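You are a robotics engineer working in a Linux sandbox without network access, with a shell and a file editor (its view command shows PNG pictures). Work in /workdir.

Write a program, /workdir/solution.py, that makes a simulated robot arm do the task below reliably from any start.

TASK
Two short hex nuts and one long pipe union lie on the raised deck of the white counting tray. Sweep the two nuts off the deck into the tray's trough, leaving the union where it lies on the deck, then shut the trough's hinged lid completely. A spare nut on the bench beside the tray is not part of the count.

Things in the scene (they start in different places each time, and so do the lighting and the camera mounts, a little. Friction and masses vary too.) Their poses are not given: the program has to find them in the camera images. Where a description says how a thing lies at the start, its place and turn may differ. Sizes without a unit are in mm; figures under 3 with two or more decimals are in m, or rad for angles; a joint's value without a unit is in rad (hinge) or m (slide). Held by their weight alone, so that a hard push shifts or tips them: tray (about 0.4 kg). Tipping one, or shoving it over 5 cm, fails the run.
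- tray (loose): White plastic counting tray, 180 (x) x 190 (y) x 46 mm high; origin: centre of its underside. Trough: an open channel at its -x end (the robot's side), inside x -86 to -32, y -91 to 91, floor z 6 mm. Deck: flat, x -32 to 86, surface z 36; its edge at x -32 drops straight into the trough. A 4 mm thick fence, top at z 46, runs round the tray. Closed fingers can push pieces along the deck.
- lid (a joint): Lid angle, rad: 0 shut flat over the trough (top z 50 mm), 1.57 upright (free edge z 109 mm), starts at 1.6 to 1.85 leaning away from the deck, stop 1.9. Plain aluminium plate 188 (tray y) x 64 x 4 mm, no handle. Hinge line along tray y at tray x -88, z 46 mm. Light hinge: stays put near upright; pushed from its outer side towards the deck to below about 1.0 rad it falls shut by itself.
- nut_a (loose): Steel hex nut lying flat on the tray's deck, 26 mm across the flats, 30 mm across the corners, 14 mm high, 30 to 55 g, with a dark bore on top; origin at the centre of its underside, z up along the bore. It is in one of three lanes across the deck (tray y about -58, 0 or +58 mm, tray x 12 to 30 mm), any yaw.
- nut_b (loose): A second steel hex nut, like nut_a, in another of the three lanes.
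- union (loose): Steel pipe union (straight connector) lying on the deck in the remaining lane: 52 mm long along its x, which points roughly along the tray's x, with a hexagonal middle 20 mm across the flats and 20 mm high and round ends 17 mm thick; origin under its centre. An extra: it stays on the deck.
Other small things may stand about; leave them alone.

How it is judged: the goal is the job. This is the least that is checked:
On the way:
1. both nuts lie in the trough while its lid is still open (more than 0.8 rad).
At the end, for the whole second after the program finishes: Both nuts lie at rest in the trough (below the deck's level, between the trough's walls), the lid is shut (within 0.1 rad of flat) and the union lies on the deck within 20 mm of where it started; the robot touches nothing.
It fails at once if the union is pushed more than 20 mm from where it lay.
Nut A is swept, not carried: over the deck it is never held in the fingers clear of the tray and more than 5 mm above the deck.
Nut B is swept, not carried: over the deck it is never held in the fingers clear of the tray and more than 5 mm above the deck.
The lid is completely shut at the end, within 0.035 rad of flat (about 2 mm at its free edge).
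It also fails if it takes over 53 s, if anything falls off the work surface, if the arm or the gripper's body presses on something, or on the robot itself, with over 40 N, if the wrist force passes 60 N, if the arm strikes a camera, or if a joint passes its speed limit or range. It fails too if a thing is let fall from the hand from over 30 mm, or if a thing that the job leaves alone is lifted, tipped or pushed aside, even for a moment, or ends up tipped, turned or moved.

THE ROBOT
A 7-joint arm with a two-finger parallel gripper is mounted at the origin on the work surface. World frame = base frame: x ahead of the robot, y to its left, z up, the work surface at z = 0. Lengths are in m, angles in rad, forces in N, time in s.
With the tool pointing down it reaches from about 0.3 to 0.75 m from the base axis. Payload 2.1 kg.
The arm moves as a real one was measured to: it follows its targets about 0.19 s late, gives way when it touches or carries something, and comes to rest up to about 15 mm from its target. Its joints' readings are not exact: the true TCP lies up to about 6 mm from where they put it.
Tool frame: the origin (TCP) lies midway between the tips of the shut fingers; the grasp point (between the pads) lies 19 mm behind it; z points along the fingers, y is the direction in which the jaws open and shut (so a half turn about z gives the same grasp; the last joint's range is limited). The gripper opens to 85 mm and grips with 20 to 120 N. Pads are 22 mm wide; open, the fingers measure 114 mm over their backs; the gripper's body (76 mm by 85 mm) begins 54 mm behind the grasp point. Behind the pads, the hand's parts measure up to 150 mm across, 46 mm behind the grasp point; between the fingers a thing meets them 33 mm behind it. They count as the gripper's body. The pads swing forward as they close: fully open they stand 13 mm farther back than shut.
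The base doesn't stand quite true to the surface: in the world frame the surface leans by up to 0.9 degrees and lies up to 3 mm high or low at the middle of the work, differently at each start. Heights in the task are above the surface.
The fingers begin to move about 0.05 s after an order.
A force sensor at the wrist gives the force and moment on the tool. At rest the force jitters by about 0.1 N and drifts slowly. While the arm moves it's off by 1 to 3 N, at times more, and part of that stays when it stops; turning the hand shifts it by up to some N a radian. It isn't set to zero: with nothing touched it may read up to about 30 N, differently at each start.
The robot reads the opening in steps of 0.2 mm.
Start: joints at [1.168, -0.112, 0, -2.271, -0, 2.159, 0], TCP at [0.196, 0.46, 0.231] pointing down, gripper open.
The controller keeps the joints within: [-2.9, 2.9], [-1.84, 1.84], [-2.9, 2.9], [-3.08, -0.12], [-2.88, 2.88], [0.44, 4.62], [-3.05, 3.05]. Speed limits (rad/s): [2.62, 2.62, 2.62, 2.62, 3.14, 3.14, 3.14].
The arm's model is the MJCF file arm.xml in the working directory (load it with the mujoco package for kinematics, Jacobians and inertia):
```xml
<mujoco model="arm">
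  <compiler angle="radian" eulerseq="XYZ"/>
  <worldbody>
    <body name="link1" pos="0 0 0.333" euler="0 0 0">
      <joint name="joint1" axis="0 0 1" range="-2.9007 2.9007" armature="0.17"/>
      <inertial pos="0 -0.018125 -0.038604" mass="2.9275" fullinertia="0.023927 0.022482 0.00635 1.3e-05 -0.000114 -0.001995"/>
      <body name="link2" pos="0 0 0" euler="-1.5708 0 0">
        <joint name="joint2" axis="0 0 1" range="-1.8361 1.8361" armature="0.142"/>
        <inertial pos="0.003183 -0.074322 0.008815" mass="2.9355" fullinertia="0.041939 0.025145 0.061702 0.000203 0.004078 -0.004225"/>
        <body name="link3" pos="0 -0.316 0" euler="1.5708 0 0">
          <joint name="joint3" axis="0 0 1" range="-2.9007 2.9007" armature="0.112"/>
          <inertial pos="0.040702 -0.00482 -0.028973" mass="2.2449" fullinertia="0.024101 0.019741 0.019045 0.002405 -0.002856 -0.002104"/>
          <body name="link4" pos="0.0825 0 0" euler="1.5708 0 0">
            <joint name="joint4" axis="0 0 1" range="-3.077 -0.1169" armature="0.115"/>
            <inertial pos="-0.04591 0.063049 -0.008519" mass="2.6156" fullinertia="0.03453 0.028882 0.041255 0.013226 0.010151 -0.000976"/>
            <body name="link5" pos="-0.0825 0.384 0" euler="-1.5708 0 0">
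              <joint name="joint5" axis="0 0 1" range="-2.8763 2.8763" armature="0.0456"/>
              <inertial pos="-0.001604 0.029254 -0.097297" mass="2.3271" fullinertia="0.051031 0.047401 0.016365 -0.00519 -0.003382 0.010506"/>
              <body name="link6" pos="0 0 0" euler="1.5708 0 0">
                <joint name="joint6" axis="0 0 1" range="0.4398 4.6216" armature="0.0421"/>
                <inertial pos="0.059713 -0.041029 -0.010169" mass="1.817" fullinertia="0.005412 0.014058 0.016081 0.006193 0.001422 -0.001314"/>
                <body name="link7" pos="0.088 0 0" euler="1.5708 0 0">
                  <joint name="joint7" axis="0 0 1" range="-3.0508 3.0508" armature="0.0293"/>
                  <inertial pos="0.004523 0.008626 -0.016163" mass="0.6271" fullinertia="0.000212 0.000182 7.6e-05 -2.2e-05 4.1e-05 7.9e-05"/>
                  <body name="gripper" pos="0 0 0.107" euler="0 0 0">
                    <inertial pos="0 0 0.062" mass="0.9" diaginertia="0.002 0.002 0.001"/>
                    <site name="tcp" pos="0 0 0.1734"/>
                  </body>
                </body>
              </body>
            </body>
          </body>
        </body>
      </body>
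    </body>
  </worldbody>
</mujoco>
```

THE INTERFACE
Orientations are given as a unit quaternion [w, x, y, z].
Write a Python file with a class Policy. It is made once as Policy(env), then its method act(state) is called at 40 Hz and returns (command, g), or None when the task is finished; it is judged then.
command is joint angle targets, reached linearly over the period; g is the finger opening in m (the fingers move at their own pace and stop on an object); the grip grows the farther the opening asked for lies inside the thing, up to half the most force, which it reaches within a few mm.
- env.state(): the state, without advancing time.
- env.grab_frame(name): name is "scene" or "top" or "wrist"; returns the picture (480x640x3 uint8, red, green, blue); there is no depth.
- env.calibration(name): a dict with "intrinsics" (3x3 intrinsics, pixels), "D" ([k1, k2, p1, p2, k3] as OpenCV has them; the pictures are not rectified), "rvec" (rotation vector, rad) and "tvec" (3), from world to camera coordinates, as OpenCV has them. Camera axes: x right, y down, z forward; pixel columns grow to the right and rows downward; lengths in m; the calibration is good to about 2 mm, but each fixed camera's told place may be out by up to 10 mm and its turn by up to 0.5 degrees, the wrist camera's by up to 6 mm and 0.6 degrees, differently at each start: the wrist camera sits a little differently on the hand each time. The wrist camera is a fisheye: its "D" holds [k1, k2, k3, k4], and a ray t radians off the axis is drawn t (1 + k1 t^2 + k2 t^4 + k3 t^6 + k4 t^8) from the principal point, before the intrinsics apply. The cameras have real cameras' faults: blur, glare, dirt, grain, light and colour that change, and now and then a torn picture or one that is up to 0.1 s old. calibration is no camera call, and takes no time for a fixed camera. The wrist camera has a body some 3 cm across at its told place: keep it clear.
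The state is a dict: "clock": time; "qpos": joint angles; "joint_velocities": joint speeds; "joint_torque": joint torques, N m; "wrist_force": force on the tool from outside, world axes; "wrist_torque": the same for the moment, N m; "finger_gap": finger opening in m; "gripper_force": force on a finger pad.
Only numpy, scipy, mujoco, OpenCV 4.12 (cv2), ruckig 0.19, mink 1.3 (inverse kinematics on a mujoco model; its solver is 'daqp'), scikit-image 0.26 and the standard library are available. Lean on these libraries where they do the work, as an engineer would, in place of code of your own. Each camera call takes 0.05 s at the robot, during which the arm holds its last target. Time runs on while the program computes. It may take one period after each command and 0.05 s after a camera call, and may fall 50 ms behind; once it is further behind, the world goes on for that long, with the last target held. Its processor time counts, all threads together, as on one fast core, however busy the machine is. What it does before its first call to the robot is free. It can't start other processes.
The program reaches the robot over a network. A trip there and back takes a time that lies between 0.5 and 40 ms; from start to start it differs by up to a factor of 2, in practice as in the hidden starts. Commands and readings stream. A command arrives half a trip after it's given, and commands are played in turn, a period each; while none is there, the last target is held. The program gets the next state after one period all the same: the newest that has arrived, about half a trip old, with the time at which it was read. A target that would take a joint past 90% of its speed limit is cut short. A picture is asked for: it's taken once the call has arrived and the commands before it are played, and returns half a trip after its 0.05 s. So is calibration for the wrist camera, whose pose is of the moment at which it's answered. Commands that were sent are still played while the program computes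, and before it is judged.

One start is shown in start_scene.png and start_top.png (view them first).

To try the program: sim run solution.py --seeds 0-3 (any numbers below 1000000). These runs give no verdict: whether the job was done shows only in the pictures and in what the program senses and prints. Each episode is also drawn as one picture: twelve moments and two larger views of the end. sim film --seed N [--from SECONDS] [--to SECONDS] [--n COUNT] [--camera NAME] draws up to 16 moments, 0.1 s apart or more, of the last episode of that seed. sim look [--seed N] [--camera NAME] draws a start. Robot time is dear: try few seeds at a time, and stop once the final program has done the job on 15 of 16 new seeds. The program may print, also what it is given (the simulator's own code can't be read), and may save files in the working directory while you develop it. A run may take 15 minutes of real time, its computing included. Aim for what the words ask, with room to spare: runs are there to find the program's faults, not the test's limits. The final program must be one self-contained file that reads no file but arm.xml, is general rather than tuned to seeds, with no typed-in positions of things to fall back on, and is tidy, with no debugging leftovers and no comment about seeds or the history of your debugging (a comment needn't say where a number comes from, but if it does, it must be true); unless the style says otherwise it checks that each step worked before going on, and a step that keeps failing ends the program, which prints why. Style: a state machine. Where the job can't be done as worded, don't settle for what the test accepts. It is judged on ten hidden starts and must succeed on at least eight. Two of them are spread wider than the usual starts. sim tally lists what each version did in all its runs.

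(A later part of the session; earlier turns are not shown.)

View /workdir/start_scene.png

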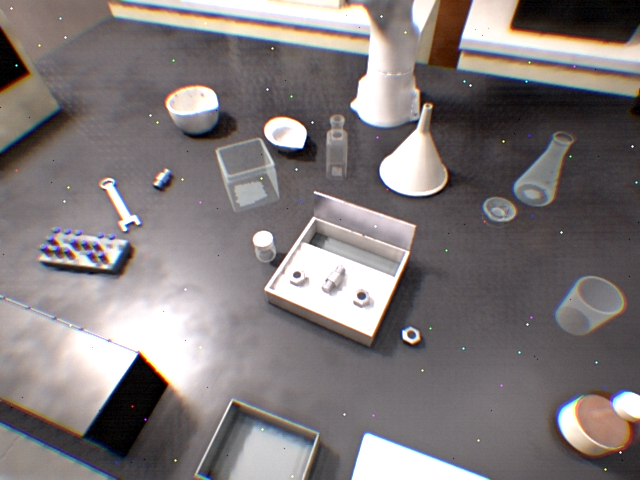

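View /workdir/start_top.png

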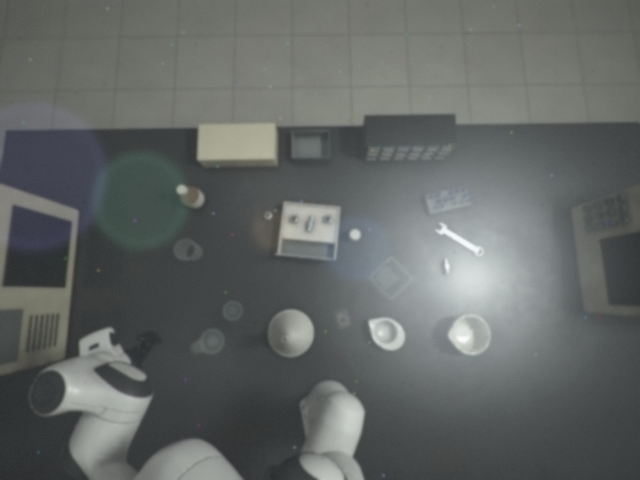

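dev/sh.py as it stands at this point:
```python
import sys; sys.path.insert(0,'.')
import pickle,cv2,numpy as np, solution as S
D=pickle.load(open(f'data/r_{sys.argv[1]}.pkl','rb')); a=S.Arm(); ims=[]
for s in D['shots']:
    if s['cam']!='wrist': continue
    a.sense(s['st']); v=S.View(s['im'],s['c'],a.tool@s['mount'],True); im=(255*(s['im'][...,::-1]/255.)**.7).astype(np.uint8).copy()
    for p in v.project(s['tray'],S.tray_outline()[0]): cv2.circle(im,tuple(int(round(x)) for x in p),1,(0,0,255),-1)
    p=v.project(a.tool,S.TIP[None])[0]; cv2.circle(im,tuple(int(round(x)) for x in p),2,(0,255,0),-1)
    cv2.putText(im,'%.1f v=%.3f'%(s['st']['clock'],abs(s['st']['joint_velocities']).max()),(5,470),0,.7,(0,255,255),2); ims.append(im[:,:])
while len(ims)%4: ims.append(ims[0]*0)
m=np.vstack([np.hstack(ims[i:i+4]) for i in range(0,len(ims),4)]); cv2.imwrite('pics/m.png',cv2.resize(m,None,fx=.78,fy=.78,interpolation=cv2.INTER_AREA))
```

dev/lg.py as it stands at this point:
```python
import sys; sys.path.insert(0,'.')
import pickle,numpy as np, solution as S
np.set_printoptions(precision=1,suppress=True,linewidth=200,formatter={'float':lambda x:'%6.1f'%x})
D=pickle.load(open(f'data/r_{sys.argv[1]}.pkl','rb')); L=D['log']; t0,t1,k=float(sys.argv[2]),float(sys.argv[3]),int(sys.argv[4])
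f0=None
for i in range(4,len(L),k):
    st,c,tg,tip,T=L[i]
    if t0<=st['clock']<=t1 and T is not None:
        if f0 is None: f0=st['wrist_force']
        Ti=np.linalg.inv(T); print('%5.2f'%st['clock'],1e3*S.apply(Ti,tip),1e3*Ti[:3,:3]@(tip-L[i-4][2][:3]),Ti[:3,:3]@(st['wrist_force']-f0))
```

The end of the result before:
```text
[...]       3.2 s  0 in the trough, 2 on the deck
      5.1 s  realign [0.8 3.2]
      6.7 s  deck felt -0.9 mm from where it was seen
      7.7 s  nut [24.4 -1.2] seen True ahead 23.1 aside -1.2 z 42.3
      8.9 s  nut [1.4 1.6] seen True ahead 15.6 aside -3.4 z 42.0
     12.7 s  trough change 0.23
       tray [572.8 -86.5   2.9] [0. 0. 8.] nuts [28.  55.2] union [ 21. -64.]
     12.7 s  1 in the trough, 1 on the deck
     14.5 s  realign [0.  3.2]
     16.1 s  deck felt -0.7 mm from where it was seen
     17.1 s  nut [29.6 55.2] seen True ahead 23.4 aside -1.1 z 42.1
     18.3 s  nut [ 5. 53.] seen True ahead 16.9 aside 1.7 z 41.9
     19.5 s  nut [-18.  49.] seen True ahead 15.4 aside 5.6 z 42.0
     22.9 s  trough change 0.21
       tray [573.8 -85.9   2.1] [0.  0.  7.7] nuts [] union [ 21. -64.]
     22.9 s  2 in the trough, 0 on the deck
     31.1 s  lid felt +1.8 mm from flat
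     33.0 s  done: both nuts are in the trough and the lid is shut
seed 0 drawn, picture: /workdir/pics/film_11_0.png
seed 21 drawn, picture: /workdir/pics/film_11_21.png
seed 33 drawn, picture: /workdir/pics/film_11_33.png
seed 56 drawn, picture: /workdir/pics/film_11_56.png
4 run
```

```bash
cd /workdir; python dev/sh.py 1318; cp pics/m.png pics/m2.png; python dev/sh.py 842; python dev/lg.py 1318 4.5 9 3; echo;  python dev/lg.py 1318 23.5 31 4
```

View /workdir/pics/m2.png

View /workdir/pics/m.png

```text
 4.53 [  28.0    0.9   62.1] [  -0.4    1.7    2.0] [   0.0    0.0    0.0]
 4.60 [  28.3    0.9   62.3] [  -0.0    1.7    2.3] [   0.4   -0.0    0.3]
 4.67 [  28.5    0.8   62.2] [   0.1    1.6    2.2] [   0.2   -0.5    0.2]
 4.75 [  28.2    0.7   61.7] [  -0.2    1.5    1.7] [   0.1   -0.8    0.7]
 4.83 [  27.6    0.5   60.9] [  -0.7    1.3    0.9] [   0.0   -0.3   -0.2]
 4.97 [  29.1   -3.8   59.9] [  -1.3    1.0   -0.1] [   0.1   -0.2    0.1]
 5.04 [  29.1   -3.9   59.8] [  -1.2    0.9   -0.1] [  -0.0   -0.6    0.0]
 5.12 [  29.2   -3.9   59.7] [  -1.1    0.9    0.3] [  -0.2   -0.4    0.3]
 5.19 [  29.2   -3.9   58.9] [  -1.1    0.8    0.9] [   0.0   -1.1    0.2]
 5.27 [  29.1   -3.8   57.5] [  -1.1    0.7    1.0] [   0.6   -0.8    0.3]
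 5.34 [  29.0   -3.7   56.2] [  -1.1    0.6    1.2] [   0.0   -0.3    0.2]
 5.42 [  29.2   -3.6   55.0] [  -0.9    0.7    1.5] [  -0.1   -0.0   -0.3]
 5.49 [  29.5   -3.4   53.7] [  -0.5    0.7    1.7] [   0.2   -0.6    0.6]
 5.57 [  29.7   -3.3   52.2] [  -0.3    0.7    1.7] [   0.0   -0.8    0.6]
 5.64 [  29.7   -3.2   50.7] [  -0.1    0.6    1.7] [  -0.3   -0.5    0.2]
 5.72 [  29.7   -3.2   49.1] [  -0.1    0.6    1.6] [   0.6   -0.8    0.4]
 5.79 [  29.6   -3.1   47.4] [  -0.2    0.5    1.4] [   0.5   -0.8    0.6]
 5.87 [  29.5   -3.1   45.8] [  -0.2    0.4    1.3] [   0.4   -0.5    0.4]
 5.94 [  29.4   -3.0   44.3] [  -0.2    0.3    1.3] [   0.6   -0.1    0.4]
 6.02 [  29.4   -2.9   42.9] [  -0.1    0.3    1.4] [   0.0   -0.0    0.4]
 6.09 [  29.4   -2.8   41.5] [  -0.1    0.2    1.5] [   0.3    0.1    0.0]
 6.17 [  29.4   -2.8   40.0] [  -0.0    0.2    1.5] [  -0.2   -0.4    0.5]
 6.24 [  29.4   -2.7   38.6] [   0.0    0.1    1.6] [  -0.2   -0.4    0.2]
 6.32 [  29.3   -2.6   37.1] [   0.0    0.1    1.6] [  -0.1   -0.7    0.5]
 6.39 [  29.2   -2.5   35.6] [   0.0    0.1    1.6] [   0.3   -0.4    0.2]
 6.47 [  29.2   -2.4   34.1] [   0.0    0.1    1.6] [  -0.2   -0.6    0.4]
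 6.54 [  29.4   -2.2   33.3] [   0.4    0.1    2.3] [  -2.2   -1.5    4.6]
 6.62 [  29.6   -2.2   33.4] [   0.6   -0.0    3.9] [  -1.7   -0.8    3.9]
 6.69 [  27.5   -2.6   36.0] [   0.6   -0.1    5.3] [  -1.9   -0.9    5.2]
 6.77 [  27.6   -2.6   35.9] [   0.8   -0.2    6.3] [  -2.4   -1.3    5.9]
 6.84 [  27.7   -2.5   36.0] [   0.9   -0.1    6.0] [  -1.1   -0.8    3.8]
 6.92 [  27.7   -2.5   36.1] [   0.9   -0.2    4.7] [  -1.3   -0.8    3.0]
 6.99 [  27.6   -2.7   36.3] [   0.8   -0.3    2.2] [   0.2   -0.0    0.6]
 7.07 [  27.3   -3.1   36.4] [   0.4   -0.7   -0.8] [  -0.2   -0.4    0.3]
 7.14 [  27.1   -3.6   36.9] [   0.2   -1.2   -3.1] [  -0.2   -0.0    0.8]
 7.22 [  27.1   -3.9   37.5] [   0.3   -1.5   -4.1] [  -0.1    0.0    0.3]
 7.29 [  27.1   -3.9   37.6] [   0.3   -1.5   -4.4] [  -0.2    0.0   -0.1]
 7.37 [  27.2   -3.8   37.8] [   0.4   -1.5   -4.2] [   0.1   -0.0   -0.1]
 7.44 [  27.4   -3.7   38.8] [   0.6   -1.3   -3.2] [  -0.3    0.0   -0.3]
 7.52 [  27.6   -3.4   40.2] [   0.7   -1.0   -1.8] [   0.4   -0.1    0.1]
 7.66 [  27.8   -2.6   42.4] [   0.9   -0.3    0.4] [   0.2   -0.1    0.1]
 7.73 [  27.7   -2.5   42.8] [   0.8   -0.1    0.8] [   0.2    0.2    0.3]
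 7.81 [  27.3   -2.6   42.6] [   0.8   -0.2    0.6] [   0.7    0.3   -0.1]
 7.88 [  25.8   -2.9   41.9] [   0.9   -0.6   -0.1] [   0.7    0.1    0.8]
 7.96 [  22.8   -2.9   41.2] [   1.3   -0.7   -0.8] [   0.4   -0.1    0.1]
 8.03 [  18.4   -2.6   40.7] [   1.4   -0.7   -1.3] [   0.4   -0.8   -0.2]
 8.11 [  13.5   -2.2   40.5] [   1.4   -0.5   -1.5] [   0.2   -0.4    0.8]
 8.18 [   8.8   -1.6   40.5] [   1.5   -0.2   -1.5] [  -0.1    0.0    0.3]
 8.26 [   4.3   -1.1   40.7] [   1.7    0.2   -1.3] [   0.9   -0.6    0.2]
 8.33 [   0.5   -0.6   41.0] [   1.6    0.5   -1.0] [   0.4   -1.5    0.8]
 8.41 [  -1.7   -0.2   41.3] [   1.2    0.9   -0.7] [  -0.4   -0.5    0.4]
 8.48 [  -2.2    0.1   41.7] [   1.2    1.1   -0.3] [   0.1   -0.5    0.5]
 8.56 [  -2.2    0.2   41.9] [   1.3    1.2   -0.1] [   0.4   -0.3    0.3]
 8.63 [  -2.5    0.3   42.0] [   0.9    1.3    0.0] [   0.6   -0.7   -0.3]
 8.71 [  -3.2    0.3   42.0] [   0.3    1.3   -0.0] [   0.4   -0.7    0.6]
 8.84 [  -3.9    0.2   42.0] [  -0.5    1.2    0.0] [   0.1   -0.3    0.1]
 8.92 [  -4.1    0.1   42.0] [  -0.6    1.1    0.0] [   0.1   -0.3    0.2]
 8.99 [  -4.2    0.1   42.1] [  -0.4    1.1    0.1] [   0.4   -0.4    0.5]

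23.53 [ -51.7    9.3  143.1] [   7.8    0.6   -2.4] [   0.0    0.0    0.0]
23.63 [ -77.0    7.0  138.6] [   7.4    0.8   -2.4] [   0.5   -0.6    1.0]
23.73 [ -99.9    4.6  134.7] [   6.5    0.7   -2.3] [  -0.7   -2.1    2.4]
23.83 [-118.2    2.6  131.9] [   5.4    0.4   -2.1] [   0.8   -1.2    1.8]
23.93 [-131.3    1.0  130.3] [   4.5   -0.0   -1.5] [   0.4   -2.2    1.1]
24.03 [-139.2   -0.1  129.7] [   3.6   -0.4   -0.8] [  -1.4   -2.1    1.0]
24.13 [-142.6   -0.6  130.1] [   2.9   -0.6    0.0] [  -0.3   -1.8    1.7]
24.23 [-143.4   -0.7  130.9] [   2.6   -0.7    0.9] [   0.4   -1.7    1.9]
24.33 [-144.0   -0.6  131.2] [   2.0   -0.6    1.2] [   0.3   -2.3    2.2]
24.43 [-145.1   -0.6  130.8] [   0.9   -0.6    0.8] [   0.2   -2.3    2.2]
24.53 [-145.8   -0.6  130.4] [   0.2   -0.6    0.4] [  -0.1   -2.2    2.1]
24.63 [-146.1   -0.6  130.0] [  -0.1   -0.6    0.7] [  -0.2   -1.7    1.9]
24.73 [-146.1   -0.6  128.1] [  -0.1   -0.6    1.8] [  -0.9   -2.4    2.5]
24.83 [-146.0   -0.6  123.2] [   0.0   -0.6    2.3] [  -0.0   -1.4    1.4]
24.93 [-146.0   -0.6  117.1] [   0.0   -0.6    2.2] [  -0.4   -1.4    1.6]
25.03 [-145.9   -0.5  111.0] [   0.1   -0.5    2.2] [   0.4   -1.9    0.8]
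25.13 [-145.9   -0.5  105.0] [   0.1   -0.5    2.1] [   0.0   -2.2    1.8]
25.23 [-145.8   -0.5   99.0] [   0.2   -0.5    1.9] [   1.0   -3.0    2.1]
25.33 [-145.8   -0.5   94.3] [   0.2   -0.5    1.1] [  -0.7   -2.3    1.3]
25.43 [-145.7   -0.4   92.5] [   0.3   -0.4    0.5] [   0.1   -1.8    1.6]
25.53 [-145.6   -0.4   92.4] [   0.4   -0.4    0.4] [   0.0   -1.8    2.1]
25.63 [-145.6   -0.4   92.3] [   0.4   -0.4    0.3] [   0.1   -2.0    2.0]
25.73 [-145.7   -0.4   92.2] [   0.2   -0.4    0.2] [  -0.2   -1.9    2.3]
25.83 [-145.1   -0.1   92.0] [  -1.0   -0.1    0.0] [  -0.3   -2.1    2.3]
25.93 [-141.2    0.9   92.2] [  -1.8    0.9    0.2] [  -0.3   -2.1    2.0]
26.03 [-135.1    1.4   92.4] [  -1.9    1.4    0.4] [   0.0   -2.4    2.3]
26.13 [-129.1    1.2   92.6] [  -2.3    1.2    0.6] [   0.1   -2.1    1.7]
26.23 [-123.0    0.9   92.7] [  -2.6    0.9    0.7] [  -0.7   -2.2    1.9]
26.33 [-116.7    0.6   92.8] [  -2.7    0.6    0.8] [   0.2   -2.3    2.1]
26.43 [-110.4    0.4   92.7] [  -2.7    0.4    0.7] [   0.2   -2.9    1.9]
26.53 [-104.1    0.3   92.5] [  -2.8    0.3    0.5] [  -0.1   -1.4    1.0]
26.63 [ -98.0    0.2   92.1] [  -3.0    0.2    0.1] [  -1.0   -1.4    1.7]
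26.73 [ -91.6    0.0   92.0] [  -3.0    0.0   -0.0] [  -0.3   -2.8    1.6]
26.83 [ -85.1   -0.1   92.0] [  -2.9   -0.1   -0.0] [  -1.6   -2.5    1.3]
26.93 [ -78.5   -0.1   92.2] [  -2.7   -0.1    0.2] [  -0.2   -1.7    1.6]
27.03 [ -72.3   -0.2   92.3] [  -2.3   -0.2    0.3] [   0.2   -2.4    2.3]
27.13 [ -68.2   -0.3   92.2] [  -1.4   -0.3    0.2] [   0.7   -1.8    1.8]
27.23 [ -67.3   -0.4   91.9] [  -1.3   -0.4   -0.1] [  -0.0   -1.7    1.5]
27.33 [ -67.4   -0.4   91.7] [  -1.4   -0.4   -0.3] [  -0.1   -1.6    1.5]
27.43 [ -66.9   -0.4   91.7] [  -0.9   -0.4   -0.3] [   0.1   -1.8    1.9]
27.53 [ -66.3   -0.4   91.8] [  -0.3   -0.4   -0.2] [   0.1   -1.6    2.0]
27.63 [ -66.0   -0.4   91.8] [   0.0   -0.4   -0.1] [  -0.2   -1.6    2.0]
27.73 [ -65.7   -0.5   91.3] [  -0.3   -0.5    0.4] [  -0.4   -1.9    2.0]
27.83 [ -64.6   -0.7   88.3] [  -0.9   -0.7    1.4] [  -0.9   -1.5    2.5]
27.93 [ -61.8   -0.8   82.2] [  -1.4   -0.8    2.0] [  -0.5   -3.3    1.6]
28.03 [ -58.5   -1.0   74.7] [  -1.5   -1.0    2.1] [   0.4   -1.4    2.5]
28.13 [ -55.2   -1.0   67.9] [  -1.3   -1.0    1.7] [   0.0   -1.1    1.4]
28.23 [ -53.1   -1.0   63.9] [  -0.8   -1.0    1.1] [  -0.3   -2.1    0.8]
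28.33 [ -52.4   -0.8   63.2] [  -0.4   -0.8    1.1] [  -0.1   -1.7    1.7]
28.43 [ -52.0   -0.6   63.4] [  -0.0   -0.6    1.4] [  -0.2   -2.0    1.9]
28.53 [ -51.9   -0.6   63.1] [   0.1   -0.6    1.1] [   0.0   -2.0    2.0]
28.63 [ -51.8   -0.7   62.4] [   0.2   -0.7    0.4] [   0.1   -1.8    1.7]
28.73 [ -51.9   -0.9   61.7] [   0.1   -0.9    0.0] [  -0.1   -1.6    1.9]
28.83 [ -51.8   -0.9   60.2] [   0.2   -0.9    0.2] [  -0.0   -2.3    1.6]
28.93 [ -51.8   -0.9   58.2] [   0.2   -0.9    0.2] [   0.1   -1.6    1.9]
29.03 [ -51.7   -0.8   56.5] [   0.3   -0.8    0.5] [  -0.2   -1.7    2.0]
29.13 [ -51.6   -0.8   54.8] [   0.4   -0.8    0.8] [   0.4   -1.9    2.1]
29.23 [ -51.5   -0.8   52.9] [   0.5   -0.8    0.9] [   0.2   -2.6    1.4]
29.33 [ -51.4   -0.8   51.5] [   0.6   -0.8    1.5] [  -3.2   -3.2    8.5]
29.43 [ -51.3   -0.7   51.6] [   0.7   -0.7    3.6] [  -2.0   -2.7    6.3]
29.53 [ -51.3   -0.7   51.5] [   0.7   -0.7    5.0] [  -2.3   -2.5    7.3]
29.63 [ -51.3   -0.7   51.6] [   0.7   -0.7    4.5] [  -0.4   -2.0    4.2]
29.73 [ -51.2   -0.6   51.8] [   0.8   -0.6    1.5] [  -0.2   -1.8    1.4]
29.83 [ -51.2   -0.7   54.4] [   0.8   -0.7   -3.4] [   0.0   -1.2    0.6]
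29.93 [ -51.5   -0.8   62.8] [   0.5   -0.8   -6.9] [  -0.2   -1.1    0.6]
30.03 [ -50.8   -0.4   76.4] [   1.2   -0.4   -7.8] [   0.3   -2.8    1.0]
30.13 [ -50.0   -0.0   92.0] [   2.0   -0.0   -7.1] [  -1.1   -2.3    3.0]
30.23 [ -49.6    0.1  106.8] [   2.4    0.1   -5.8] [   0.4   -1.9    1.3]
30.33 [ -49.9    0.0  118.2] [   2.1    0.0   -4.5] [   0.0   -2.1    2.6]
30.43 [ -50.7   -0.3  124.5] [   1.3   -0.3   -3.6] [   0.5   -3.0    2.0]
30.53 [ -51.4   -0.6  126.7] [   0.6   -0.6   -3.2] [   0.2   -2.2    2.4]
30.63 [ -51.5   -0.7  127.0] [   0.5   -0.7   -3.0] [  -0.1   -2.2    1.6]
30.73 [ -51.4   -0.7  127.4] [   0.2   -0.7   -2.7] [  -0.6   -2.0    2.0]
30.83 [ -50.1   -0.3  128.8] [  -0.8   -0.7   -2.1] [  -0.1   -1.5    1.6]
30.93 [ -45.4    0.6  131.8] [  -2.4   -0.9   -1.3] [  -1.1   -2.5    2.2]
```

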